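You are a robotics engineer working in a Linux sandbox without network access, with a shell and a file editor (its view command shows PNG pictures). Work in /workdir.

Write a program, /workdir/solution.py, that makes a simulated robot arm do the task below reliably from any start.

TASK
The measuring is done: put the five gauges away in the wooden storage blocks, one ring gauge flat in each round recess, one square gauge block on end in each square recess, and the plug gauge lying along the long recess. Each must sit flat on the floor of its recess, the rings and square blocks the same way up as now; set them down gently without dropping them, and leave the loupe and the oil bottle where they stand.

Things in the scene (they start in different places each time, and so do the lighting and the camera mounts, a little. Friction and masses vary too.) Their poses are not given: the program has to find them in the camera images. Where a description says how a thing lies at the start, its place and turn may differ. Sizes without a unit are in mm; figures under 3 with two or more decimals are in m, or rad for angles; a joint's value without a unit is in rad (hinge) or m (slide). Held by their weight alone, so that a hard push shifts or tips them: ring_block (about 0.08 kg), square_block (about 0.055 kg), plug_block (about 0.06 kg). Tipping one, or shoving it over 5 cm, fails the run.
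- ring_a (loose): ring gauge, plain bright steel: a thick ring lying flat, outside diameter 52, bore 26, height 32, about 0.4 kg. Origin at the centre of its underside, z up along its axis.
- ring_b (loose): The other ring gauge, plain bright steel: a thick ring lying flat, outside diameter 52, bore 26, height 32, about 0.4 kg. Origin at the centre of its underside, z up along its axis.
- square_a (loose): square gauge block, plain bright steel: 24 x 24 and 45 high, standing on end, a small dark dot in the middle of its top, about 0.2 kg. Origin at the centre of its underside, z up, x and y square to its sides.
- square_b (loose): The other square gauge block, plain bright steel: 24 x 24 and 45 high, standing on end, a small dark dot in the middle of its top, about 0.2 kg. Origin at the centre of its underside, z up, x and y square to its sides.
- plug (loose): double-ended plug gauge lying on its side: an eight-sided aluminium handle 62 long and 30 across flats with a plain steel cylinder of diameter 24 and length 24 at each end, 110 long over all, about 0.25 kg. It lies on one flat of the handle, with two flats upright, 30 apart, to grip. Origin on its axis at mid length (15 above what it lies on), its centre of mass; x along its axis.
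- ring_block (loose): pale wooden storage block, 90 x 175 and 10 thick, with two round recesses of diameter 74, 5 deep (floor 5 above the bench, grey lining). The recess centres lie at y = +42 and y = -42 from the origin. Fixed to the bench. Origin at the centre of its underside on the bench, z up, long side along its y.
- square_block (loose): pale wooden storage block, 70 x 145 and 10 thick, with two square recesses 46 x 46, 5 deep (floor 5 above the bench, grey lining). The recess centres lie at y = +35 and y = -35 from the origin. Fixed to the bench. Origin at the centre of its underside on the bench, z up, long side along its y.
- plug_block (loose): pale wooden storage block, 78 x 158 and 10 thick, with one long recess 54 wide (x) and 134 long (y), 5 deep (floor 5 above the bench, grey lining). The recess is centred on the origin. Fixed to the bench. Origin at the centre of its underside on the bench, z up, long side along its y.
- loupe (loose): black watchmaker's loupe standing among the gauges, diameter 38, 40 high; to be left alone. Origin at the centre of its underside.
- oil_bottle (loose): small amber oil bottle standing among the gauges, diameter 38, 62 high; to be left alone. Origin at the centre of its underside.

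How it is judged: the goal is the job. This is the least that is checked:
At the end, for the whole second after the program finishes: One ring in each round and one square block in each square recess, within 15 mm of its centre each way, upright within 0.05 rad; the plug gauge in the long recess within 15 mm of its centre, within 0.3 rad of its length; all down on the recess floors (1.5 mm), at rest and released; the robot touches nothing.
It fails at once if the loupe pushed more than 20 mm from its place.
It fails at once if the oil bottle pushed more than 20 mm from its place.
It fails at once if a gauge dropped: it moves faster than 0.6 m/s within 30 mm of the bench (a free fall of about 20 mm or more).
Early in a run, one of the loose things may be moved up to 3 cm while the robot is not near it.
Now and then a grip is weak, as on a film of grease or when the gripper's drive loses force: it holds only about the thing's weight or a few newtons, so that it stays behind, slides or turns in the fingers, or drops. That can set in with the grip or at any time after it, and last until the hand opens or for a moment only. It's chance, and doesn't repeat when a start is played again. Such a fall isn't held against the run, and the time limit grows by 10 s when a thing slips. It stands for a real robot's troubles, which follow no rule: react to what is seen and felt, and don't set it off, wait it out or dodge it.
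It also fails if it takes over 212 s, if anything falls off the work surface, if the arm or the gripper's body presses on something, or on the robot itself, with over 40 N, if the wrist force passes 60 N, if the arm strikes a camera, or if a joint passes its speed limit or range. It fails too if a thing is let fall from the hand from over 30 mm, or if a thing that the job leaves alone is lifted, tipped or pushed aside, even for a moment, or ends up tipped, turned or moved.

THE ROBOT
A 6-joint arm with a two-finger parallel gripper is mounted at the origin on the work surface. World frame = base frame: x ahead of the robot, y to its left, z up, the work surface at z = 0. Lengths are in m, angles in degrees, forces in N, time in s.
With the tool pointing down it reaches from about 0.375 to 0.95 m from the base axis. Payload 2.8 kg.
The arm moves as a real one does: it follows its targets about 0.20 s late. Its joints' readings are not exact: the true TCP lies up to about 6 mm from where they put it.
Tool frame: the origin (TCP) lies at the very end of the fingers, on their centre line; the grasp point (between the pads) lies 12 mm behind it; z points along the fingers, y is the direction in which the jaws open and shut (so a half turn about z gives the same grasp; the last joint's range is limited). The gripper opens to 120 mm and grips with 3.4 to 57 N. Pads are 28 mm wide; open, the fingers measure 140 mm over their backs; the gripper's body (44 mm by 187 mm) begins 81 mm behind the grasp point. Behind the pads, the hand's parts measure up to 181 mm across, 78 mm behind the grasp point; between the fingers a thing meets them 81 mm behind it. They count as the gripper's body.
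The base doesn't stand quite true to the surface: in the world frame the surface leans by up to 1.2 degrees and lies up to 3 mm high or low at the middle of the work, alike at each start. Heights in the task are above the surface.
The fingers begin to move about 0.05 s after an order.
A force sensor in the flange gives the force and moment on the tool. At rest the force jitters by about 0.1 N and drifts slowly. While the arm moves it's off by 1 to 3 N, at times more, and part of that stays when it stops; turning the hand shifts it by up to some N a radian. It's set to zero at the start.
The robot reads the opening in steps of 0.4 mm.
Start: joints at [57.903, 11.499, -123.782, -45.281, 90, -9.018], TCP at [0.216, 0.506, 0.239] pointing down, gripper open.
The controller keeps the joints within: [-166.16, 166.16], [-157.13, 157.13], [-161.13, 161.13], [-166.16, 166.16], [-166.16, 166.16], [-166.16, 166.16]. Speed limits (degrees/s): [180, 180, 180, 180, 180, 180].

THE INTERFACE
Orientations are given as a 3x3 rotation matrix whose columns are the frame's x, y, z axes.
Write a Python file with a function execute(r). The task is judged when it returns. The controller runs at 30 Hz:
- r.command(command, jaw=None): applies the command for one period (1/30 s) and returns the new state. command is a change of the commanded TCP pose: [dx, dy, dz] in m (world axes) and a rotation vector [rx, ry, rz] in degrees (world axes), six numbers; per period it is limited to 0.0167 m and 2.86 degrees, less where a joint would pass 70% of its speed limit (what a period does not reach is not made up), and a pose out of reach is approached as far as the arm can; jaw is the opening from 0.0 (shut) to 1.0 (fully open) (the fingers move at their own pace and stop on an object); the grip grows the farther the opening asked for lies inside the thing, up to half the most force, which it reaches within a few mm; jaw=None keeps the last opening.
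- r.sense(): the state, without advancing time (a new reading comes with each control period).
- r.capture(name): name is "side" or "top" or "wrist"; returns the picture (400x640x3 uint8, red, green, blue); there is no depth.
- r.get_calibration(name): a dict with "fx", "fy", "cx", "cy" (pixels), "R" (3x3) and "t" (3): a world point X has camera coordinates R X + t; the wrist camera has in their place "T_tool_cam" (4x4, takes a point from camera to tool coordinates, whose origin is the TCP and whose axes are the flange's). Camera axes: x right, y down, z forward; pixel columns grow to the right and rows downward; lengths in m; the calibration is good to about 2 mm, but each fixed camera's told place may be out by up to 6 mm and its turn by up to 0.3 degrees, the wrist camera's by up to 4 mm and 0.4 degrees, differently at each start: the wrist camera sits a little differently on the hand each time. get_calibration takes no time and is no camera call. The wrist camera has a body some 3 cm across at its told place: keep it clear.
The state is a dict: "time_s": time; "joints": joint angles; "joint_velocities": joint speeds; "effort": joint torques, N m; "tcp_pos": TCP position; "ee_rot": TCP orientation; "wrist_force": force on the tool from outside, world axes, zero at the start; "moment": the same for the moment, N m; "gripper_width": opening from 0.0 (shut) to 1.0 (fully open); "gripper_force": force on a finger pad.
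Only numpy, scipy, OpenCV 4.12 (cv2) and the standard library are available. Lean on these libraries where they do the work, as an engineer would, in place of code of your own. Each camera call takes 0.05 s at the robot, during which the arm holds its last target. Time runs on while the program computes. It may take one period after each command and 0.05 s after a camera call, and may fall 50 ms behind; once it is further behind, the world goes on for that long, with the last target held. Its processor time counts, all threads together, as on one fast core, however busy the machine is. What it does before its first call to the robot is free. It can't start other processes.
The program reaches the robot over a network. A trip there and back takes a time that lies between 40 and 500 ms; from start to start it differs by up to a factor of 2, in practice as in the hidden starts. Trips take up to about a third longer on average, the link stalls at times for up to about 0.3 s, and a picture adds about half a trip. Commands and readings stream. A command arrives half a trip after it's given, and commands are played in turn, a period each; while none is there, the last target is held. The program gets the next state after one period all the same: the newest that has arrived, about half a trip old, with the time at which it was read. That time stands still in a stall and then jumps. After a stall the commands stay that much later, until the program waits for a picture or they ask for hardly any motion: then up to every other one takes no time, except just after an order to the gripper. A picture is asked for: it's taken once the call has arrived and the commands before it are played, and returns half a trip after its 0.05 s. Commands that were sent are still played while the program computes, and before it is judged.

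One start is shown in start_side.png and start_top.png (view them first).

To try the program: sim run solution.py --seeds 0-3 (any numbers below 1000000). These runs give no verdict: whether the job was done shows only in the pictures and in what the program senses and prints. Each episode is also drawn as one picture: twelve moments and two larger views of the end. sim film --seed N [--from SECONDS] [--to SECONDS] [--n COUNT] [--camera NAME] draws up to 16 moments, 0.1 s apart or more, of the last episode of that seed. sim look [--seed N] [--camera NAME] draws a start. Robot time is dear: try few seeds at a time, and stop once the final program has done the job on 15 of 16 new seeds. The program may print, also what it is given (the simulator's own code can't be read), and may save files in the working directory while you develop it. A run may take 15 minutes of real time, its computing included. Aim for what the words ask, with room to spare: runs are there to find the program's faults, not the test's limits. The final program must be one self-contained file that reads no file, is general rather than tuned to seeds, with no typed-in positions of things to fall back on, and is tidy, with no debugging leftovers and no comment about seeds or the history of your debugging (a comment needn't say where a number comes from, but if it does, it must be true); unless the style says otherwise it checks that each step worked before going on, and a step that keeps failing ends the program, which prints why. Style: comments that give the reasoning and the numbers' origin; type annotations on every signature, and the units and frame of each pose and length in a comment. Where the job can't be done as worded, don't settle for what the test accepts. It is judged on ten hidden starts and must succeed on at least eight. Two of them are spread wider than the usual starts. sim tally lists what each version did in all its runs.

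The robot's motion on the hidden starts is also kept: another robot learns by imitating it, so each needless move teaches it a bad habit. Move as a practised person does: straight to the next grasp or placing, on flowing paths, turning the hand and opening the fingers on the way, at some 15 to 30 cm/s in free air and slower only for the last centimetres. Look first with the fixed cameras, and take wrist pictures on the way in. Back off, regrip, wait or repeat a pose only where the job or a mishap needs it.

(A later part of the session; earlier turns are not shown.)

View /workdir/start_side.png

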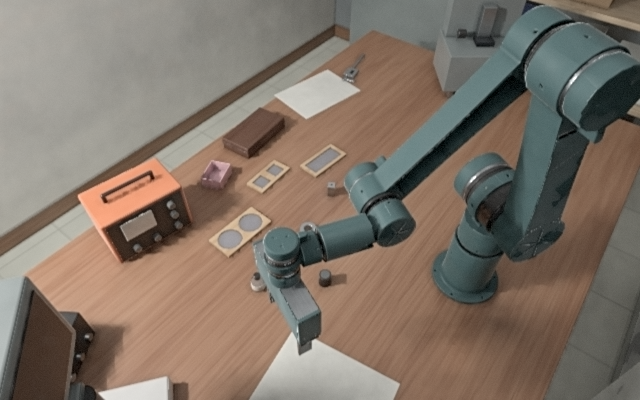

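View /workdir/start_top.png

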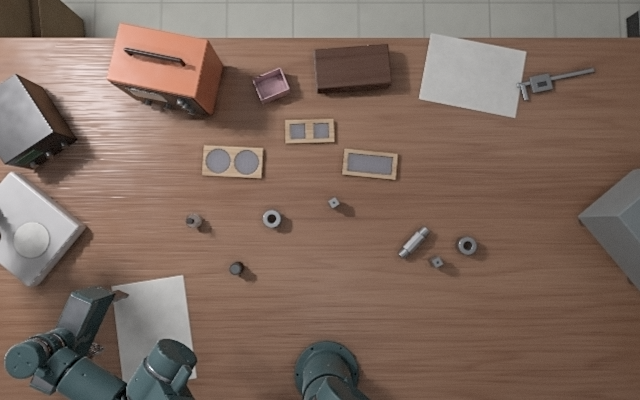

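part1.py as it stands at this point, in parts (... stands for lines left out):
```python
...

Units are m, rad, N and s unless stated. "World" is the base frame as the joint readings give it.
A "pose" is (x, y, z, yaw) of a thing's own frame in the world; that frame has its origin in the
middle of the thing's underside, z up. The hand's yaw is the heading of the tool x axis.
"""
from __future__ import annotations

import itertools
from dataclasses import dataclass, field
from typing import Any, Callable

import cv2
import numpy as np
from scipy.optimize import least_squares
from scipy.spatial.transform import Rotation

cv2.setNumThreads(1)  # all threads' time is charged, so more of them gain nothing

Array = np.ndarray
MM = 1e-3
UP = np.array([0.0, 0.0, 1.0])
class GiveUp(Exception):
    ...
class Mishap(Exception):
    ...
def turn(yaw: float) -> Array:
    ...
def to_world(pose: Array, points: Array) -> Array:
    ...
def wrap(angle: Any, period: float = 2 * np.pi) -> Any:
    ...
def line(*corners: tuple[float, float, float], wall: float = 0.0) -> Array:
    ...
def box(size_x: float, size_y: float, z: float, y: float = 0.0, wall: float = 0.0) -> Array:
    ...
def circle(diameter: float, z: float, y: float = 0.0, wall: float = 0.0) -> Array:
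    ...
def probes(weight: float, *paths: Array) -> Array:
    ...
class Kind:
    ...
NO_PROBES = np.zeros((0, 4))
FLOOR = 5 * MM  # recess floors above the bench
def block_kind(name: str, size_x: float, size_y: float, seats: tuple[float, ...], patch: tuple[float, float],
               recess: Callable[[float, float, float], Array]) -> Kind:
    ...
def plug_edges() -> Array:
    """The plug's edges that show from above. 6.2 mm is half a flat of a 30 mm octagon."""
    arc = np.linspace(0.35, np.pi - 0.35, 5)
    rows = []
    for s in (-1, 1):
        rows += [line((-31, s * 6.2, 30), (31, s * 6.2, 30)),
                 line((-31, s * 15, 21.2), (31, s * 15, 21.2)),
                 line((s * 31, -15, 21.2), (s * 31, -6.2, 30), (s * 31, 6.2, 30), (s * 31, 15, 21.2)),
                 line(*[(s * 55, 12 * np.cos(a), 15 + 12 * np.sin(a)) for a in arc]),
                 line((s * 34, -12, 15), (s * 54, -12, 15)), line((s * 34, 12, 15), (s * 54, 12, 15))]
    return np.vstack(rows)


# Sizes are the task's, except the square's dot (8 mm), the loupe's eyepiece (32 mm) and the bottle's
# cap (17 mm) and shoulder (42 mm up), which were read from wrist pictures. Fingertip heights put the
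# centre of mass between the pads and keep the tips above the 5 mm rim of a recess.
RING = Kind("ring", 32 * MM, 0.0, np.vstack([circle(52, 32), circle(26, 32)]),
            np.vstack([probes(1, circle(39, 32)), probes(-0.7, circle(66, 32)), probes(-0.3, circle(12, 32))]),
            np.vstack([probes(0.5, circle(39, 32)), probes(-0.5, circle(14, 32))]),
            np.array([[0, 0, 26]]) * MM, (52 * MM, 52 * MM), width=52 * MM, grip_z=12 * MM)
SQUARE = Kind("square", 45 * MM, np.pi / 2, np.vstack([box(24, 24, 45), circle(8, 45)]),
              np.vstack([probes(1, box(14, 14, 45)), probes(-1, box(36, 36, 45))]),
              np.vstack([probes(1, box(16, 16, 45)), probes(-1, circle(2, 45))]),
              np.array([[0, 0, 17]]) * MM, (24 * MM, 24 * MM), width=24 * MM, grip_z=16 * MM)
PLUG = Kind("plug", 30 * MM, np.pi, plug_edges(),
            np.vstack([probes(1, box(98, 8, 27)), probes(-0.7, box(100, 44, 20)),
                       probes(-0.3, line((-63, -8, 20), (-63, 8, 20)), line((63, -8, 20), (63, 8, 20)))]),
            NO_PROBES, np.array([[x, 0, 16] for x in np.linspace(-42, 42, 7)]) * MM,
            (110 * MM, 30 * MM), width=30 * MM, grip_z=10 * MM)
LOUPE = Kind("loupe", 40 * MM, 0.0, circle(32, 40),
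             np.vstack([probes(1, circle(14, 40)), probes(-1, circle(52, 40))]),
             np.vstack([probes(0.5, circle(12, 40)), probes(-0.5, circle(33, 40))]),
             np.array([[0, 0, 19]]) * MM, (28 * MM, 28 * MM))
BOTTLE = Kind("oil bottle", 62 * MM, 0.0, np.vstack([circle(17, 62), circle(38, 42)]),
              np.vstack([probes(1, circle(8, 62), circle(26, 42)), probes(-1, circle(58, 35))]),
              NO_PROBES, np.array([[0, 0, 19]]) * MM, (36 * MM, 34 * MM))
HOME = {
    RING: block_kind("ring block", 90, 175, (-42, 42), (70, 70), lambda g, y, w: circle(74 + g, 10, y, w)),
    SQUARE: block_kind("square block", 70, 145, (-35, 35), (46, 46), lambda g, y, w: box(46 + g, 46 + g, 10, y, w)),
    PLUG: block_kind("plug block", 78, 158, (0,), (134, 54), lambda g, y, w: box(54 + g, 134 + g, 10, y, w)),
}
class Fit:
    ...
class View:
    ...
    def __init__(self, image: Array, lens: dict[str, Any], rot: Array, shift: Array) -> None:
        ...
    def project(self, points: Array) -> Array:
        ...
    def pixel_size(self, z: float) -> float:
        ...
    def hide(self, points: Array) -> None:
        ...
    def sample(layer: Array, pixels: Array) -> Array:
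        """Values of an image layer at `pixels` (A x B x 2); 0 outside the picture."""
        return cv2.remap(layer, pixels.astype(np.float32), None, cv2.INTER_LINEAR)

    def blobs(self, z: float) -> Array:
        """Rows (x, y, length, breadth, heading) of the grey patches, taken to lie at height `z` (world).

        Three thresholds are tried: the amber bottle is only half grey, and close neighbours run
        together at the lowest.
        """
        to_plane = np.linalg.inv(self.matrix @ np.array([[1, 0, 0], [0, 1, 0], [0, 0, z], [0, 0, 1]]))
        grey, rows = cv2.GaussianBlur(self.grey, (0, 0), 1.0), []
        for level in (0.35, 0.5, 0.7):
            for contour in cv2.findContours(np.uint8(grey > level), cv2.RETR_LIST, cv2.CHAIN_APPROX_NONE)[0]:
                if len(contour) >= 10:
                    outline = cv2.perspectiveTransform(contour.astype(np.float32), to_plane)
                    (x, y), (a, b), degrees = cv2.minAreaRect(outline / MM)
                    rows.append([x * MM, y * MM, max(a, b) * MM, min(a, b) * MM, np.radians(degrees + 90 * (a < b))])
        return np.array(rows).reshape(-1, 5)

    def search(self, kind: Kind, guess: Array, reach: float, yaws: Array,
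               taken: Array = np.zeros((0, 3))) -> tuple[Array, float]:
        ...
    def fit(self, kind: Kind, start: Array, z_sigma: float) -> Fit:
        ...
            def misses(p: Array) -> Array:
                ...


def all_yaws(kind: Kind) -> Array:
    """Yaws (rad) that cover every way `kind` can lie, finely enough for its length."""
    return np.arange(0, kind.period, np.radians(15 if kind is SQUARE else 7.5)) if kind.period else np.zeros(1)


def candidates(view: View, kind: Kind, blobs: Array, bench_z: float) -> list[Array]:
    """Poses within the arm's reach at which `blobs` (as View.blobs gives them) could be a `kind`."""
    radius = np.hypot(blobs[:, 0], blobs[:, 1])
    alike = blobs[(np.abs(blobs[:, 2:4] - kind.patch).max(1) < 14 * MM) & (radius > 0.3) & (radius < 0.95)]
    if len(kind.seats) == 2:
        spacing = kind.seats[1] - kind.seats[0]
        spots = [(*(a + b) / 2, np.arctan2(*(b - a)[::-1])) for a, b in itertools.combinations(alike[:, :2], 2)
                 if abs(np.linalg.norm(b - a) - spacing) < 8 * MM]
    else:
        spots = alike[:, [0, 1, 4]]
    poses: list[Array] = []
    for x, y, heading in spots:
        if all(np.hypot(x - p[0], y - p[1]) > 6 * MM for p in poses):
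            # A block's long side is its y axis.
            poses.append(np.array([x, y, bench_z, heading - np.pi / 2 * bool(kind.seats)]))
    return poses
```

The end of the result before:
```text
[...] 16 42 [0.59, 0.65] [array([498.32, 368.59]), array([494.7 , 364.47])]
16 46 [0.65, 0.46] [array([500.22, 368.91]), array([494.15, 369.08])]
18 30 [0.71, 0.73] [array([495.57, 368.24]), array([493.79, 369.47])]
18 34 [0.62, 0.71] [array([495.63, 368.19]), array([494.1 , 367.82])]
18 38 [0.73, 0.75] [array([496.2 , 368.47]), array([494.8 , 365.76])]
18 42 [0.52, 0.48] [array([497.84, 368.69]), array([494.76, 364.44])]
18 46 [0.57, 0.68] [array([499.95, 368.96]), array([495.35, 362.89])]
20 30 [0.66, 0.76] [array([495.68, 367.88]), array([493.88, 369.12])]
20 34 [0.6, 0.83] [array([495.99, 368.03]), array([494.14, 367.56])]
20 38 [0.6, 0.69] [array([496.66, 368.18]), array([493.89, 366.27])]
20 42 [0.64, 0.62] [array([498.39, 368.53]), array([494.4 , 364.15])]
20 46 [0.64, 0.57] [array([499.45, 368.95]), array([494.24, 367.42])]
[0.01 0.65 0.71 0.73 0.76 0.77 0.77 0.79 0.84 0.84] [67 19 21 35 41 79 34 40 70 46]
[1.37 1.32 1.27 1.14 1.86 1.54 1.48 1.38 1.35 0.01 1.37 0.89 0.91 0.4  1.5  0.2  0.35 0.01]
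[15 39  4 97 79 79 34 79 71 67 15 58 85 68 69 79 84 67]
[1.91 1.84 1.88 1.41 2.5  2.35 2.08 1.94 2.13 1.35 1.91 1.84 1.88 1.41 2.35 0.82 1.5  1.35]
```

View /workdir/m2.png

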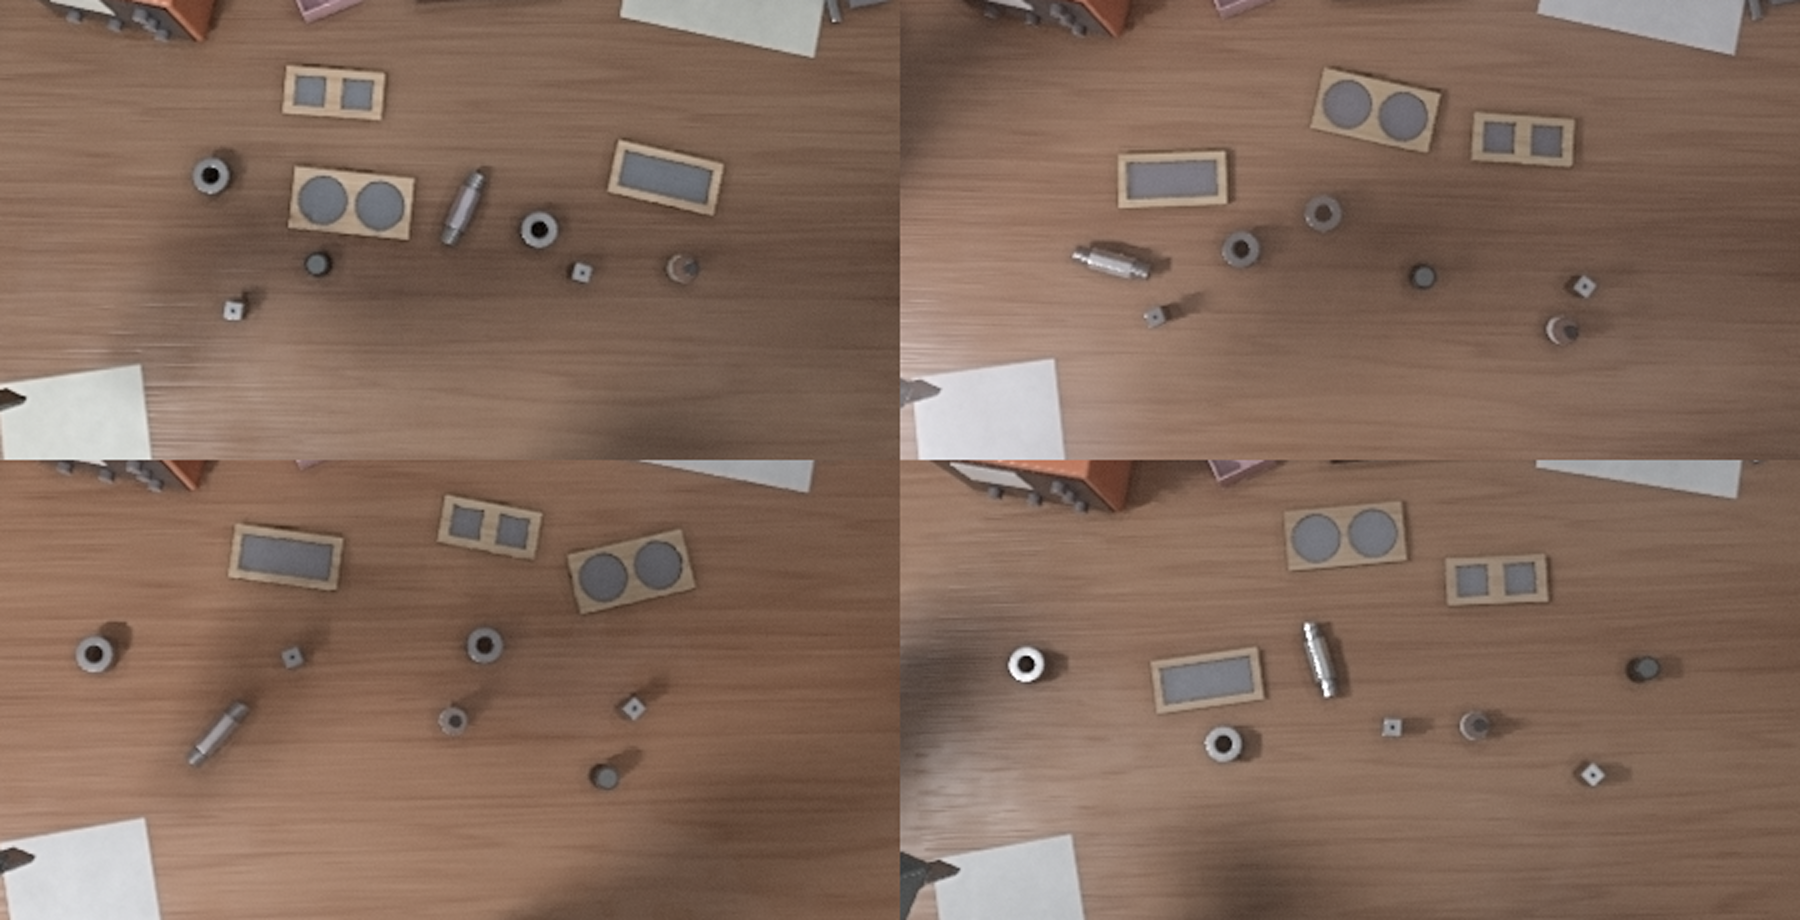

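```bash
cd /workdir; python3 - <<'E'
s=open('part1.py').read()
s=s.replace("np.vstack([circle(52, 32), circle(26, 32)])","np.vstack([circle(50.8, 32), circle(26.8, 32)])").replace("box(24, 24, 45), circle(8","box(23.4, 23.4, 45), circle(8")
s=s.replace("0.0, circle(32, 40)","0.0, circle(33, 40)").replace("circle(17, 62), circle(38, 42)","circle(19, 62), circle(38, 35)").replace("circle(26, 42)","circle(26, 35)").replace("(36 * MM, 34 * MM)","(31 * MM, 27 * MM)")
s=s.replace("for level in (0.35, 0.5, 0.7)","for level in (0.27, 0.38, 0.5, 0.7)").replace("Three thresholds","Several thresholds")
a=s.index("# Sizes are the task's");b=s.index("RING = Kind")
s=s[:a]+'''# Sizes are the task's, except these, which were fitted to wrist pictures: the chamfered top faces of
# ring and square, the square's dot, the loupe's eyepiece, and the bottle's cap and shoulder. Fingertip
# heights put the centre of mass between the pads and keep the tips above the 5 mm rim of a recess.
'''+s[b:]
s=s.replace("import itertools\nfrom dataclasses import dataclass, field","import functools\nimport itertools\nfrom dataclasses import dataclass").replace("from scipy.spatial","from scipy.signal.windows import tukey\nfrom scipy.spatial")
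open('part1.py','w').write(s)
E
python3 t_top.py 0 100 | tail -4
cat > part2.py <<'E'


# ---------------------------------------------------------------------------------------------
# Arm. A "hand pose" is (x, y, z, yaw, pitch): the TCP in the world, the heading of the tool x axis
# (not wrapped, so that it tracks the last joint), and the lean about the jaw axis (0 = straight down).
# ---------------------------------------------------------------------------------------------

RATE = 30             # control periods a second
FULL_OPEN = 120 * MM
SPEED = 0.28          # m/s in free air
ACCELERATION = 0.8    # m/s^2, peak
TURN_SPEED = 1.25     # rad/s, below the controller's 1.5
MIN_RADIUS = 0.39     # m from the base axis; pointing down, the arm reaches no nearer than 0.375
MAX_TWIST = np.radians(140)  # of the hand from the arm's heading; the last joint stops at 166 degrees
FINGER_HALF_WIDTH, FINGER_THICKNESS = 14 * MM, 10 * MM


def hand_rotation(hand: Array) -> Array:
    """World orientation of the tool at a hand pose."""
    return Rotation.from_euler("ZYX", [hand[3], hand[4], np.pi]).as_matrix()


def ease(distance: float, speed: float = SPEED, acceleration: float = ACCELERATION) -> Array:
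    """Share of `distance` covered after each period, speeding up and slowing down along a cosine."""
    distance = max(abs(distance), 1e-6)
    ramp = min(np.pi * speed / (2 * acceleration), np.sqrt(np.pi * distance / (2 * acceleration)))
    duration = max(distance / speed, ramp) + ramp
    pace = tukey(int(duration * RATE) + 3, 2 * ramp / duration)[1:-1]
    return np.cumsum(pace) / pace.sum()


def delayed(shares: Array, start: int, length: int) -> Array:
    """An `ease` profile that begins at period `start` of a move `length` periods long."""
    return np.r_[np.zeros(start), shares, np.ones(length)][:length]


class Arm:
    """Streams hand poses to the robot and keeps track of the commanded one."""

    def __init__(self, robot: Any) -> None:
        self.robot = robot
        self.state = robot.sense()
        self.rot = self.state["ee_rot"]
        joints = np.radians(self.state["joints"])
        heading = np.arctan2(self.rot[1, 0], self.rot[0, 0])
        twist = joints[0] - joints[5]
        self.hand = np.r_[self.state["tcp_pos"], twist + wrap(heading - twist), 0.0]
        self.motion = np.zeros(5)  # change of the hand pose in the last period
        self.opening = FULL_OPEN   # m, as last ordered

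    @property
    def width(self) -> float:
        """Measured opening (m)."""
        return self.state["gripper_width"] * FULL_OPEN

    def step(self, hand: Array, opening: float | None = None) -> None:
        """Command a hand pose, and an opening (m) if given, for one period."""
        rot = hand_rotation(hand)
        change = np.r_[hand[:3] - self.hand[:3], Rotation.from_matrix(rot @ self.rot.T).as_rotvec(degrees=True)]
        self.state = self.robot.command(change, None if opening is None else opening / FULL_OPEN)
        self.motion, self.hand, self.rot = hand - self.hand, hand.copy(), rot
        self.opening = self.opening if opening is None else opening

    def hold(self, periods: int, opening: float | None = None) -> None:
        """Keep the pose for some periods, ordering `opening` (m) in the first."""
        for i in range(periods):
            self.step(self.hand, None if i else opening)

    def brake(self) -> None:
        """Run out smoothly from a move that was cut short."""
        motion = self.motion
        for share in np.linspace(1, 0, 8)[1:]:
            self.step(self.hand + motion * share)

    def fixed_view(self, name: str) -> View:
        """A picture from a fixed camera."""
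        lens = self.robot.get_calibration(name)
        return View(self.robot.capture(name), lens, np.array(lens["R"]), np.array(lens["t"]))

    def wrist_view(self) -> View:
        """A wrist picture with the hand masked out, taken as the arm comes to rest."""
        self.hold(5)  # the arm runs 0.2 s behind its targets
        for _ in range(3):
            image = self.robot.capture("wrist")
            self.state = self.robot.sense()
            if np.abs(self.state["joint_velocities"]).max() < 3.0:  # degrees/s
                break
        # At rest the reading is the target, so any motion the controller clipped is made up from here.
        tcp, self.rot = np.array(self.state["tcp_pos"]), np.array(self.state["ee_rot"])
        self.hand[:3] = tcp
        lens = self.robot.get_calibration("wrist")
        mount = np.array(lens["T_tool_cam"])
        rot = (self.rot @ mount[:3, :3]).T
        view = View(image, lens, rot, -rot @ (tcp + self.rot @ mount[:3, 3]))
        # Boxes in the tool frame, in mm, padded for the camera's 4 mm of play: the body and the fingers.
        half = self.width / 2 / MM
        parts = [((-22, 22), (-110, 110), (-90, -130))]
        parts += [((-17, 17), (s * (half - 2), s * (half + 14)), (2, -90)) for s in (-1, 1)]
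        for part in parts:
            view.hide(np.array(list(itertools.product(*part))) * MM @ self.rot.T + tcp)
        return view


# ---------------------------------------------------------------------------------------------
# The scene
# ---------------------------------------------------------------------------------------------

@dataclass(eq=False)
class Thing:
    """A gauge, a block or a bystander, as last seen."""
    kind: Kind
    pose: Array                    # world
    surveyed: Array | None = None  # world x, y by the top camera, until the wrist camera has seen it
    rise: float = 0.0              # m, its underside above the bench
    fresh: bool = False            # found in the latest wrist picture, or just put down
    seat: int | None = None        # the recess that a gauge is stored in

    def discs(self, grow: float = 0.0) -> Array:
        """Rows (x, y, radius), world, that cover it with `grow` (m) to spare."""
        return np.c_[to_world(self.pose, self.kind.discs * [1, 1, 0])[:, :2], self.kind.discs[:, 2] + grow]

    def covers(self, xy: Array, grow: float) -> bool:
        """Whether the world point `xy` is within `grow` (m) of its footprint."""
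        discs = self.discs(grow)
        return bool(np.any(np.hypot(*(discs[:, :2] - xy[:2]).T) < discs[:, 2]))

    def seat_pose(self, seat: int) -> Array:
        """World pose of a gauge in the middle of this block's recess, its x along the block."""
        return np.r_[to_world(self.pose, np.array([0, self.kind.seats[seat], FLOOR])), self.pose[3] + np.pi / 2]


def gaps(hands: Array, half: tuple[float, float], thing: Thing) -> Array:
    """Level distance (m) from `thing` to a rectangle of half sizes `half` (m, tool x, y) at each hand pose."""
    discs = thing.discs()
    local = ((discs[:, 0] - hands[:, :1]) + 1j * (discs[:, 1] - hands[:, 1:2])) * np.exp(-1j * hands[:, 3:4])
    outside = np.hypot(np.maximum(np.abs(local.real) - half[0], 0), np.maximum(np.abs(local.imag) - half[1], 0))
    return (outside - discs[:, 2]).min(1)


def finger_half(opening: float) -> tuple[float, float]:
    """Half sizes (m, tool x, y) of the rectangle over the backs of the fingers at `opening` (m)."""
    return FINGER_HALF_WIDTH, opening / 2 + FINGER_THICKNESS


class Bench:
    """The surface as a plane in the world, refined by every height that the wrist camera measures."""

    def __init__(self) -> None:
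        # Weighted rows (1, x - 0.5, y | z). It starts level, give or take 5 mm and 0.7 degrees.
        self.rows = np.c_[np.diag([1 / (5 * MM), 1 / 0.012, 1 / 0.012]), np.zeros(3)]
        self.plane = np.zeros(3)

    def add(self, point: Array, sigma: float) -> None:
        """Take in a world point on the surface, its height good to `sigma` (m)."""
        self.rows = np.vstack([self.rows, np.array([1, point[0] - 0.5, point[1], point[2]]) / sigma])
        self.plane = np.linalg.lstsq(self.rows[:, :3], self.rows[:, 3], rcond=None)[0]

    def z(self, xy: Array) -> Any:
        """World height (m) of the surface under one world point or under rows of them."""
        return self.plane[0] + self.plane[1] * (xy[..., 0] - 0.5) + self.plane[2] * xy[..., 1]


MIN_SCORE = 0.55  # of View.search: things in full view score 0.7 to 2.5, bare wood and shadows under 0.4


def survey(view: View) -> list[Thing]:
    """Everything in the job, from a top picture. The most distinctive kinds choose first."""
    blobs, things = view.blobs(30 * MM), []
    for kind, count in [*((block, 1) for block in HOME.values()),
                        (RING, 2), (PLUG, 1), (SQUARE, 2), (LOUPE, 1), (BOTTLE, 1)]:
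        matches = [view.search(kind, pose, 10 * MM, all_yaws(kind) if kind is SQUARE else pose[3:])
                   for pose in candidates(kind, blobs) if not any(t.covers(pose, 10 * MM) for t in things)]
        for pose, score in sorted(matches, key=lambda match: -match[1]):
            if count and score > 0.8 * MIN_SCORE and not any(t.covers(pose, 10 * MM) for t in things):
                pose = view.fit(kind, pose, 0.1 * MM).pose
                things.append(Thing(kind, pose, surveyed=pose[:2].copy()))
                count -= 1
        if count:
            raise Mishap(f"the top camera does not show every {kind.name}")
    return things


# ---------------------------------------------------------------------------------------------
# The job
# ---------------------------------------------------------------------------------------------

LOOK_HEIGHT = 100 * MM  # fingertips above the bench for a picture of a grasp; clears the 62 mm bottle
CARRY_HEIGHT = 35 * MM  # underside above the bench where the way is free: low, in case it slips
HEADROOM = 14 * MM      # over whatever is passed
SEARCH_REACH = 45 * MM  # a thing may be moved 30 mm, and top camera and arm disagree by up to 15 mm
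GRASP_GAP = (6 * MM, 12 * MM)  # least and preferred play between a pad and the gauge on the way down
RELEASE_GAP = 5 * MM
SQUEEZE = 14 * MM       # ordered inside the gauge: full grip, and fingers that close show a loss
MAX_TRIES = 4           # for each gauge


class Job:
    """What is known of the scene, and the steps that put the gauges away."""

    def __init__(self, robot: Any) -> None:
        self.arm = Arm(robot)
        self.bench = Bench()
        for tries_left in (2, 1, 0):
            try:
                self.things = survey(self.arm.fixed_view("top"))
                break
            except Mishap as why:
                if not tries_left:
                    raise GiveUp(why) from why
        self.gauges = [t for t in self.things if t.kind in HOME]
        self.blocks = {kind: next(t for t in self.things if t.kind is block) for kind, block in HOME.items()}
        self.shifts: list[Array] = []   # world x, y: wrist camera less top camera, one for each thing
        self.held: Thing | None = None
        self.hang = 0.0                 # m from the fingertips down to the held gauge's underside

    # ---- seeing

    def locate(self, view: View, thing: Thing, reach: float, yaws: Array) -> Fit | None:
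        """Fit `thing` within `reach` (m) of where it should be; None if it does not show there."""
        kind = thing.kind
        others = [t.discs(8 * MM) for t in self.things
                  if t is not thing and t is not self.held and not t.kind.seats and not kind.seats]
        pose, score = view.search(kind, thing.pose, reach, yaws, np.vstack([np.zeros((0, 3)), *others]))
        if score < MIN_SCORE:
            return None
        # Only long outlines give their own height; the rest stand on the bench as it is known.
        fit = view.fit(kind, pose, 10 * MM if kind.seats or kind is PLUG else 3 * MM)
        return fit if fit.support > 0.55 and fit.seen > 0.4 else None

    def update(self, view: View, centre: Array) -> None:
        """Correct the bench, and the things round the world point `centre`, from a wrist picture."""
        for thing in self.things:  # blocks come first, and their heights help with the rest
            kind = thing.kind
            thing.fresh = False
            if thing is self.held or not thing.covers(centre, 0.22 if kind.seats else 0.11):
                continue
            yaws = all_yaws(kind) if kind.period < np.pi else thing.pose[3] + np.radians([-15, -7.5, 0, 7.5, 15])
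            fit = self.locate(view, thing, SEARCH_REACH, yaws)
            if fit is None:
                continue
            if thing.surveyed is not None:
                self.shifts.append(fit.pose[:2] - thing.surveyed)
            thing.pose, thing.surveyed, thing.fresh = fit.pose, None, True
            if (kind.seats or kind is PLUG) and not thing.rise and fit.seen > 0.6:
                self.bench.add(fit.pose, np.hypot(fit.z_sigma, 1 * MM))
            for other in self.things:
                other.pose[2] = self.bench.z(other.pose) + other.rise
        # The top camera's error is much the same all over; a larger shift is a thing that was moved.
        shifts = [shift for shift in self.shifts if np.linalg.norm(shift) < 18 * MM]
        for thing in self.things:
            if shifts and thing.surveyed is not None:
                thing.pose[:2] = thing.surveyed + np.median(shifts, axis=0)

    def seat_of(self, gauge: Thing) -> int | None:
        """The recess that `gauge` lies wholly inside, if any. Each leaves about 11 mm of play."""
        block = self.blocks[gauge.kind]
        for seat in range(len(block.kind.seats)):
            middle = block.seat_pose(seat)
            offset = (gauge.pose - middle)[:3] @ turn(middle[3])
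            skew = abs(wrap(gauge.pose[3] - middle[3], gauge.kind.period)) if gauge.kind.period else 0.0
            swing = np.sin(skew) * (gauge.kind.patch[0] / 2)
            distance = np.abs(offset[:2]).max() if gauge.kind.period else np.hypot(*offset[:2])
            if distance + swing < 9 * MM:
                return seat
        return None

    def find_again(self, gauge: Thing) -> None:
        """Look for a gauge that fell or was set down doubtfully, from above its last known place."""
        for height, reach in ((LOOK_HEIGHT, 70 * MM), (2 * LOOK_HEIGHT, 200 * MM)):
            gauge.pose[2], gauge.rise = self.bench.z(gauge.pose), 0.0
            self.travel(self.above(gauge.pose, height, self.arm.hand[3]), FULL_OPEN)
            view = self.arm.wrist_view()
            self.held = gauge  # keeps the update off it
            self.update(view, gauge.pose)
            self.held = None
            fit = self.locate(view, gauge, reach, all_yaws(gauge.kind))
            if fit is not None:
                gauge.pose, gauge.fresh = fit.pose, True
                # On a block it stands 5 or 10 mm up, or leans between the two.
                if any(block.covers(gauge.pose, 5 * MM) for block in self.blocks.values()):
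                    gauge.rise = FLOOR
                    gauge.pose[2] = self.bench.z(gauge.pose) + FLOOR
                    gauge.pose = view.fit(gauge.kind, view.search(gauge.kind, gauge.pose, 8 * MM, gauge.pose[3:])[0],
                                          3 * MM).pose
                gauge.seat = self.seat_of(gauge)
                return
        raise GiveUp(f"the {gauge.kind.name} is not to be seen standing near where it left the hand")

    # ---- planning

    def hand_yaws(self, pose: Array, period: float) -> Array:
        """Hand yaws (rad) within the last joint's range that are square to a gauge at `pose`."""
        step = period or np.radians(10)
        heading = np.arctan2(pose[1], pose[0])
        base = pose[3] if period else self.arm.hand[3]
        yaws = heading + wrap(base - heading, step) + step * np.arange(-18, 19)
        return yaws[np.abs(yaws - heading) <= MAX_TWIST]

    def room(self, gauge: Thing, pose: Array, yaws: Array) -> dict[Thing, Array]:
        """For each standing thing, its distance (m) from fingers shut on `gauge` at `pose`, by hand yaw."""
        hands = np.c_[np.tile(pose[:3], (len(yaws), 1)), yaws]
        return {t: gaps(hands, finger_half(gauge.kind.width), t) for t in self.things
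                if t is not gauge and not t.kind.seats}

    def choose_yaw(self, gauge: Thing, pose: Array, then: Array | None = None) -> tuple[float, float]:
        """Hand yaw (rad) for taking or leaving `gauge` at `pose`, and the room (m) behind the fingers.

        Least turning wins, up to the pose `then` if given, unless room is short: each mm under 25
        counts as 0.15 rad. A slight pull to the arm's heading keeps the last joint off its stops.
        """
        yaws = self.hand_yaws(pose, gauge.kind.period)
        room = np.min(list(self.room(gauge, pose, yaws).values()), axis=0)
        cost = np.abs(yaws - self.arm.hand[3]) + 0.3 * np.abs(yaws - np.arctan2(pose[1], pose[0])) \
            + 0.15 * np.maximum(25 - room / MM, 0)
        if then is not None:
            cost += np.abs(yaws[:, None] - self.hand_yaws(then, gauge.kind.period)).min(1)
        best = np.argmin(cost)
        return float(yaws[best]), float(room[best])

    def next_move(self, first: Thing | None) -> tuple[Thing, int]:
        """The gauge (`first`, if given) and recess that begin the shortest round; hemmed-in ones wait."""
        loose = frozenset(g for g in self.gauges if g.seat is None)
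        seats = {(kind, seat): block.seat_pose(seat)[:2] for kind, block in self.blocks.items()
                 for seat in range(len(block.kind.seats))
                 if not any(g.kind is kind and g.seat == seat for g in self.gauges)}
        rooms = {g: self.room(g, g.pose, self.hand_yaws(g.pose, g.kind.period)) for g in loose}

        @functools.cache
        def crowding(gauge: Thing, left: frozenset[Thing]) -> float:
            """Cost, as m of travel, of too little room while the gauges `left` still lie about."""
            room = np.min([r for t, r in rooms[gauge].items() if t in left or t not in loose], axis=0).max()
            return 30 * max(18 * MM - room, 0)

        @functools.cache
        def best(at: tuple[float, ...], left: frozenset[Thing], free: frozenset[tuple[Kind, int]]) -> tuple:
            """Length (m), first gauge and first recess of the best round from the world x, y `at`."""
            rounds = [(np.linalg.norm(g.pose[:2] - at) + np.linalg.norm(g.pose[:2] - seats[s]) + crowding(g, left)
                       + best(tuple(seats[s]), left - {g}, free - {s})[0], g, s[1])
                      for g in ([first] if first in left else left) for s in free if s[0] is g.kind]
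            return min(rounds, key=lambda option: option[0], default=(0.0,))

        return best(tuple(self.arm.hand[:2]), loose, frozenset(seats))[1:]

    # ---- moving

    def above(self, xy: Array, height: float, yaw: float) -> Array:
        """Hand pose `height` (m) above the bench at the world point `xy`, pointing down."""
        return np.array([xy[0], xy[1], self.bench.z(xy) + height, yaw, 0.0])

    def safe_z(self, hands: Array, opening: float) -> Array:
        """Lowest world height (m) of the TCP at each hand pose that clears everything below it."""
        half = finger_half(opening)
        if self.held is not None:
            half = (self.held.kind.patch[0] / 2 + 4 * MM, half[1])
        lowest = np.full(len(hands), -np.inf)
        for thing in self.things:
            if thing is not self.held:
                near = gaps(hands, half, thing) < (12 * MM if thing.fresh else SEARCH_REACH)
                lowest[near] = np.maximum(lowest[near], thing.pose[2] + thing.kind.height)
        return lowest + HEADROOM + (self.hang if self.held is not None else 0.0)

    def route(self, goal: Array, opening: float, leave_z: float = -np.inf) -> Array:
        """Hand poses, one a period, to `goal`: rise, crossing and descent overlap as far as is safe.

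        `opening` (m) is the widest the fingers get; the hand rises to `leave_z` (world) before it crosses.
        """
        start = self.arm.hand
        span = np.linalg.norm(goal[:2] - start[:2])
        shares = max(ease(span), ease(np.linalg.norm(goal[3:] - start[3:]), TURN_SPEED, 4.0), key=len)
        line_ = start + np.outer(shares, goal - start)
        # Bow the line outwards where it would pass too near the base.
        nearest = min(MIN_RADIUS, np.hypot(*start[:2]), np.hypot(*goal[:2])) - 2 * MM
        outwards = np.outer(4 * shares * (1 - shares), line_[len(line_) // 2, :2])
        while np.hypot(*line_[:, :2].T).min() < nearest:
            line_[:, :2] += 0.01 * outwards
        # The first and last 2 mm of the crossing are part of the lift and the descent.
        gone = np.linalg.norm((line_ - start)[:, [0, 1, 3]] * [1, 1, 0.04], axis=1)
        to_go = np.linalg.norm((line_ - goal)[:, [0, 1, 3]] * [1, 1, 0.04], axis=1)
        floor = self.safe_z(line_, opening)
        floor[gone < 20 * MM] = np.maximum(floor[gone < 20 * MM], leave_z)
        floor[(gone < 2 * MM) | (to_go < 2 * MM)] = -np.inf
        top = max(start[2], goal[2], floor.max() + 4 * MM)
        up, down = ease(top - start[2]), ease(top - goal[2], 0.2, 0.6)

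        def lead(heights: Array, needed: Array) -> int:
            """Periods by which a climb through `heights` must precede a crossing that needs `needed`."""
            padded = np.r_[heights, np.full(len(needed), top)]
            return next(n for n in range(len(heights) + 1) if np.all(padded[n:n + len(needed)] >= needed))

        wait = lead(start[2] + (top - start[2]) * up, floor)
        tail = lead(goal[2] + (top - goal[2]) * down, floor[::-1])
        length = max(wait + len(shares) + tail, len(up) + len(down) - 1)
        path = np.vstack([np.tile(start, (wait, 1)), line_, np.tile(goal, (length, 1))])[:length]
        path[:, 2] = start[2] + (top - start[2]) * delayed(up, 0, length) \
            + (goal[2] - top) * delayed(down, length - len(down), length)
        return path

    def check_hold(self) -> None:
        """Raise Mishap if the fingers have closed on nothing, noting where the gauge should be sought."""
        gauge = self.held
        if gauge is not None and self.arm.width < self.arm.opening + 4 * MM and self.arm.state["gripper_force"] < 2:
            gauge.pose[:2] = self.arm.state["tcp_pos"][:2]
            self.held, gauge.fresh = None, False
            self.arm.brake()
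            raise Mishap(f"the {gauge.kind.name} slipped out of the fingers")

    def travel(self, goal: Array, opening: float | None = None, leave_z: float = -np.inf) -> None:
        """Go to the hand pose `goal`, setting the fingers to `opening` (m) once they are up and clear."""
        widest = self.arm.width if self.held is not None else max(self.arm.opening, opening or 0.0)
        path = self.route(goal, widest, leave_z)
        clear = np.append(path[:, 2] >= self.safe_z(path, widest), True)
        when = min(np.argmax(clear) + 6, len(path) - 1)  # the arm gets there 6 periods after its target
        for i, hand in enumerate(path):
            self.arm.step(hand, opening if i == when else None)
            self.check_hold()

    # ---- the steps

    def pick(self, gauge: Thing, seat: int) -> None:
        """Go to `gauge`, look, and close the fingers on it, turned to suit the recess `seat`."""
        arm, kind = self.arm, gauge.kind
        home = self.blocks[kind].seat_pose(seat)
        if not (gauge.fresh and np.linalg.norm(arm.hand[:2] - gauge.pose[:2]) < 0.1 and arm.hand[2] > 0.07):
            yaw, _ = self.choose_yaw(gauge, gauge.pose, home)
            self.travel(self.above(gauge.pose, LOOK_HEIGHT, yaw), kind.width + 40 * MM)
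            self.update(arm.wrist_view(), gauge.pose)
            if not gauge.fresh:
                raise Mishap(f"the {kind.name} is not where it was")
        yaw, room = self.choose_yaw(gauge, gauge.pose, home)
        if room < GRASP_GAP[0] + 2 * MM:
            raise GiveUp(f"there is no room for the fingers round the {kind.name}")
        opening = kind.width + 2 * np.clip(room / 2, *GRASP_GAP)
        goal = self.above(gauge.pose, gauge.rise + kind.grip_z, yaw)
        if any(gaps(goal[None], finger_half(opening), block)[0] < 3 * MM for block in self.blocks.values()):
            goal[2] = max(goal[2], self.bench.z(goal) + 14 * MM)  # over the 10 mm block beside it

        unloaded = arm.state["wrist_force"][2]
        path = self.route(goal, opening)
        for i, hand in enumerate([*path, *[goal] * 5]):
            arm.step(hand, None if i else opening)
            if arm.state["wrist_force"][2] - unloaded > 12:
                raise Mishap(f"the fingers met something on the way down to the {kind.name}")
        arm.hold(1, kind.width - SQUEEZE)
        for _ in range(45):  # 1.5 s covers the closing and the slowest link
            arm.hold(1)
            if arm.state["gripper_force"] > 15 or arm.width < arm.opening + 2 * MM:
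                break
        if arm.state["gripper_force"] <= 15 or abs(arm.width - kind.width) > 5 * MM:
            arm.hold(8, opening)
            raise Mishap(f"no firm grip on the {kind.name}: {arm.width / MM:.0f} mm at {arm.state['gripper_force']:.0f} N")
        self.held, self.hang = gauge, goal[2] - gauge.pose[2]

    def in_hand(self, view: View, gauge: Thing) -> Array | None:
        """World pose of the held gauge in a wrist picture, allowing for a slide of up to 14 mm."""
        hand, kind = self.arm.hand, gauge.kind
        yaws = hand[3:4] + (np.radians([-5, 0, 5]) if kind.period else 0)
        pose, score = max((view.search(kind, hand[:4] - [0, 0, self.hang + slide, 0], 14 * MM, yaws)
                           for slide in (0, 7 * MM, 14 * MM)), key=lambda match: match[1])
        fit = view.fit(kind, pose, 3 * MM)
        return fit.pose if score > 0.6 * MIN_SCORE and fit.support > 0.55 else None

    def set_down(self, goal: Array, doubt: float) -> float | None:
        """Lower the gauge to the hand pose `goal`, whose height may be `doubt` (m) too low, until it bears.

        Returns how far above `goal` (m) it touched, or None if nothing was felt 5 mm below.
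        """
        arm = self.arm
        carried = arm.state["wrist_force"][2]
        # The arm gives about 5 N/mm and its state is up to 0.7 s late, so it only creeps past the goal.
        path = self.route(goal + [0, 0, doubt + 4 * MM, 0, 0], arm.width)
        last = ease(doubt + 4.5 * MM, 12 * MM, 0.1)
        creep = np.arange(0, 4.5 * MM, 4 * MM / RATE)
        start = max(len(path) - 6, 0)
        length = start + len(last) + len(creep) + 15
        path = np.vstack([path, np.tile(path[-1], (length, 1))])[:length]
        path[:, 2] -= (doubt + 4.5 * MM) * delayed(last, start, length) \
            + 4.5 * MM * delayed(creep / (4.5 * MM), start + len(last) - 2, length)
        felt = 0
        for hand in path:
            arm.step(hand)
            self.check_hold()
            height = arm.state["tcp_pos"][2] - goal[2]
            # Motion alone shifts the force by up to 3 N, so an early touch has to be firmer to count.
            felt = felt + 1 if arm.state["wrist_force"][2] - carried > (3.5 if height < 3 * MM else 8) else 0
            if felt == 2:
                # Take the pressure off, or the fingers would jump down as they open.
                arm.step(np.r_[hand[:2], max(hand[2], goal[2] + height), hand[3:]])
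                arm.hold(3)
                return float(height)
        return None

    def place(self, gauge: Thing, seat: int) -> bool:
        """Carry the held gauge to its recess and leave it there. True if it landed where the floor is."""
        arm, kind, block = self.arm, gauge.kind, self.blocks[gauge.kind]
        home = block.seat_pose(seat)
        over = self.above(home, CARRY_HEIGHT + self.hang, self.choose_yaw(gauge, home)[0])
        over[2] = max(over[2], self.safe_z(over[None], kind.width)[0])
        # Straight up until the fingers are above its top: if it stays behind, they must not drag it.
        self.travel(over, leave_z=gauge.pose[2] + kind.height + 2 * MM)

        for tries_left in (1, 0):
            view = arm.wrist_view()
            self.check_hold()
            seen = self.in_hand(view, gauge)
            pose = arm.hand[:4] - [0, 0, self.hang, 0] if seen is None else seen
            hull = box(*(np.array(kind.patch) / MM + 4), 0)[:, :3] if kind.period else circle(56, 0)[:, :3]
            view.hide(to_world(pose, np.vstack([hull, hull + UP * kind.height])))
            self.update(view, home)
            if block.fresh:
                break
            if not tries_left:
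                raise GiveUp(f"the {block.kind.name} is not to be seen; the {kind.name} is still in the hand")
            self.travel(arm.hand + [0, 0, 50 * MM, 0, 0])

        home = block.seat_pose(seat)
        twist = wrap(home[3] - pose[3], kind.period) if kind.period else 0.0
        goal = np.r_[home[:3] + turn(twist) @ (arm.hand[:3] - pose[:3]), arm.hand[3] + twist, 0.0]
        touched = self.set_down(goal, 0.0 if seen is not None else 15 * MM)
        arm.hold(4, kind.width + 2 * RELEASE_GAP)
        self.held = None
        gauge.pose, gauge.rise, gauge.fresh = home, FLOOR, True
        # The rim is 5 mm above the floor, so a touch within 3 mm of the floor is inside the recess.
        return seen is not None and touched is not None and touched < 3 * MM

    def run(self) -> None:
        """Put every gauge away, taking up again any that slips or lands badly."""
        tries = dict.fromkeys(self.gauges, 0)
        retry = None
        while any(g.seat is None for g in self.gauges):
            gauge, seat = self.next_move(retry)
            tries[gauge] += 1
            try:
                self.pick(gauge, seat)
                if not self.place(gauge, seat):
                    raise Mishap(f"the {gauge.kind.name} did not land as expected")
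                gauge.seat, retry = seat, None
            except Mishap as why:
                print(f"{self.arm.state['time_s']:.1f} s: {why}")
                self.find_again(gauge)
                retry = gauge
                if gauge.seat is None and tries[gauge] == MAX_TRIES:
                    raise GiveUp(f"{why}, after {MAX_TRIES} tries") from why
        self.travel(self.above(self.arm.hand, LOOK_HEIGHT, self.arm.hand[3]))
        self.arm.hold(6)


def execute(r: Any) -> None:
    """Entry point: do the job with the robot `r`, or print why it cannot be finished."""
    try:
        Job(r).run()
        print("All five gauges are put away.")
    except GiveUp as why:
        print(f"Stopped: {why}.")
E
python3 - <<'E'
s=open('/workdir/part1.py').read()
s=s.replace("def candidates(view: View, kind: Kind, blobs: Array, bench_z: float)","def candidates(kind: Kind, blobs: Array)").replace("[x, y, bench_z, heading","[x, y, 0.0, heading")
open('/workdir/solution.py','w').write(s+open('/workdir/part2.py').read())
E
cat > devtail.py <<'E'


# ---- development recorder (not part of the solution)
import pickle, time, os
_execute = execute
class Rec:
    def __init__(s, r): s.r=r; s.log=[]; s.pics=[]; s.ev=[]
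    def command(s,c,jaw=None):
        st=s.r.command(c,jaw); s.log.append((np.array(c),jaw,st)); return st
    def sense(s): return s.r.sense()
    def get_calibration(s,n): return s.r.get_calibration(n)
    def capture(s,n):
        im=s.r.capture(n); s.pics.append(dict(n=n,im=im,after=s.r.sense(),i=len(s.log),cal=s.r.get_calibration(n),fits=[])); return im
def execute(r):
    np.set_printoptions(precision=1,suppress=True,linewidth=200)
    R=Rec(r); K=np.array([1e3,1e3,1e3,57.3]); J=[]
    of,osr=View.fit,View.search
    def srch(v,k,*a,**kw):
        o=osr(v,k,*a,**kw); v.last=max(getattr(v,'last',-9),o[1]); return o
    def fit(v,k,st,zs):
        f=of(v,k,st,zs); R.pics[-1]['fits'].append((k.name,f.pose.copy(),getattr(v,'last',0),f.support,f.seen,f.z_sigma,v.project(to_world(f.pose,k.edges[:,:3])))); v.last=-9; return f
    View.fit=fit; View.search=srch
    osd,oih,opk=Job.set_down,Job.in_hand,Job.pick
    def ih(j,v,g):
        p=oih(j,v,g); f=R.pics[-1]['fits'][-1]
        d=(f[1]-j.arm.hand[:4]); d[:3]=d[:3]@turn(j.arm.hand[3]); d[2]+=j.hang
        j.msg+=' | inhand %s sc%.2f sup%.2f%s'%(d*K,f[2],f[3],' NONE' if p is None else ''); return p
    def sd(j,goal,doubt,*a):
        n=len(R.log); f0=j.arm.state['wrist_force'][2]; t=osd(j,goal,doubt,*a)
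        print(j.msg,'| touch',None if t is None else round(t*1e3,1),'F%.0f'%max(l[2]['wrist_force'][2]-f0 for l in R.log[n:]),'t%.1f'%j.arm.state['time_s']); return t
    def pk(j,g,*a):
        J[:]=[j]; j.msg=g.kind.name; opk(j,g,*a); j.msg='%-6s %s w%.1f'%(g.kind.name,g.pose*K,j.arm.width*1e3)
    Job.set_down,Job.in_hand,Job.pick=sd,ih,pk
    if 'hook' in globals(): hook(R)
    try: _execute(R)
    finally:
        View.fit,View.search,Job.set_down,Job.in_hand,Job.pick=of,osr,osd,oih,opk
        if J: print('plane',J[0].bench.plane*1e3,'shifts',[tuple(int(x) for x in s*1e3) for s in J[0].shifts if np.linalg.norm(s)>.016],np.median(J[0].shifts,0)*1e3)
        name='rec/r%d.pkl'%len(os.listdir('rec')); pickle.dump((R.log,R.pics),open(name,'wb')); print(name)
E
mkdir -p rec; cat > dev.sh <<'E'
cat solution.py devtail.py $2 > dev.py; sim run dev.py --seeds $1
E
sh dev.sh 0-1
```

```text
[0.7  0.73 0.75 0.75 0.76 0.78 0.82 0.86 0.87 0.87] [19 21 35 79 34 40 41 67  6 70]
[1.37 1.32 1.22 1.03 1.85 1.55 1.55 1.4  1.34 0.7  1.37 0.9  0.91 0.4  1.25 0.21 0.37 0.06]
[15 39 71 28 79 79 34 79 71 19 15 58 85 68 49 79 84 41]
[1.91 1.84 1.87 1.41 2.49 2.34 2.06 1.94 2.12 1.35 1.91 1.84 1.87 1.45 2.26 0.81 1.53 1.28]
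seed 0: ran (9.16 s, 0.15 s of it while the program computed)
  peaks (forces smoothed over 0.04 s; joint_speed as a share of its limit): {'wrist_N': 6.72, 'joint_speed': 0.25}
  printed:
    Stopped: the ring block is not to be seen; the ring is still in the hand.
    plane [0. 0. 0.] shifts [] [ -7.3 -10.8]
    rec/r0.pkl
seed 1: ran (8.88 s, 0.11 s of it while the program computed)
  peaks (forces smoothed over 0.04 s; joint_speed as a share of its limit): {'wrist_N': 6.96, 'joint_speed': 0.39}
  printed:
    Stopped: the ring block is not to be seen; the ring is still in the hand.
    plane [0. 0. 0.] shifts [(7, -14)] [  3.7 -15.3]
    rec/r1.pkl
seed 0 drawn, picture: /workdir/pics/film_12_0.png
seed 1 drawn, picture: /workdir/pics/film_12_1.png
2 run
```

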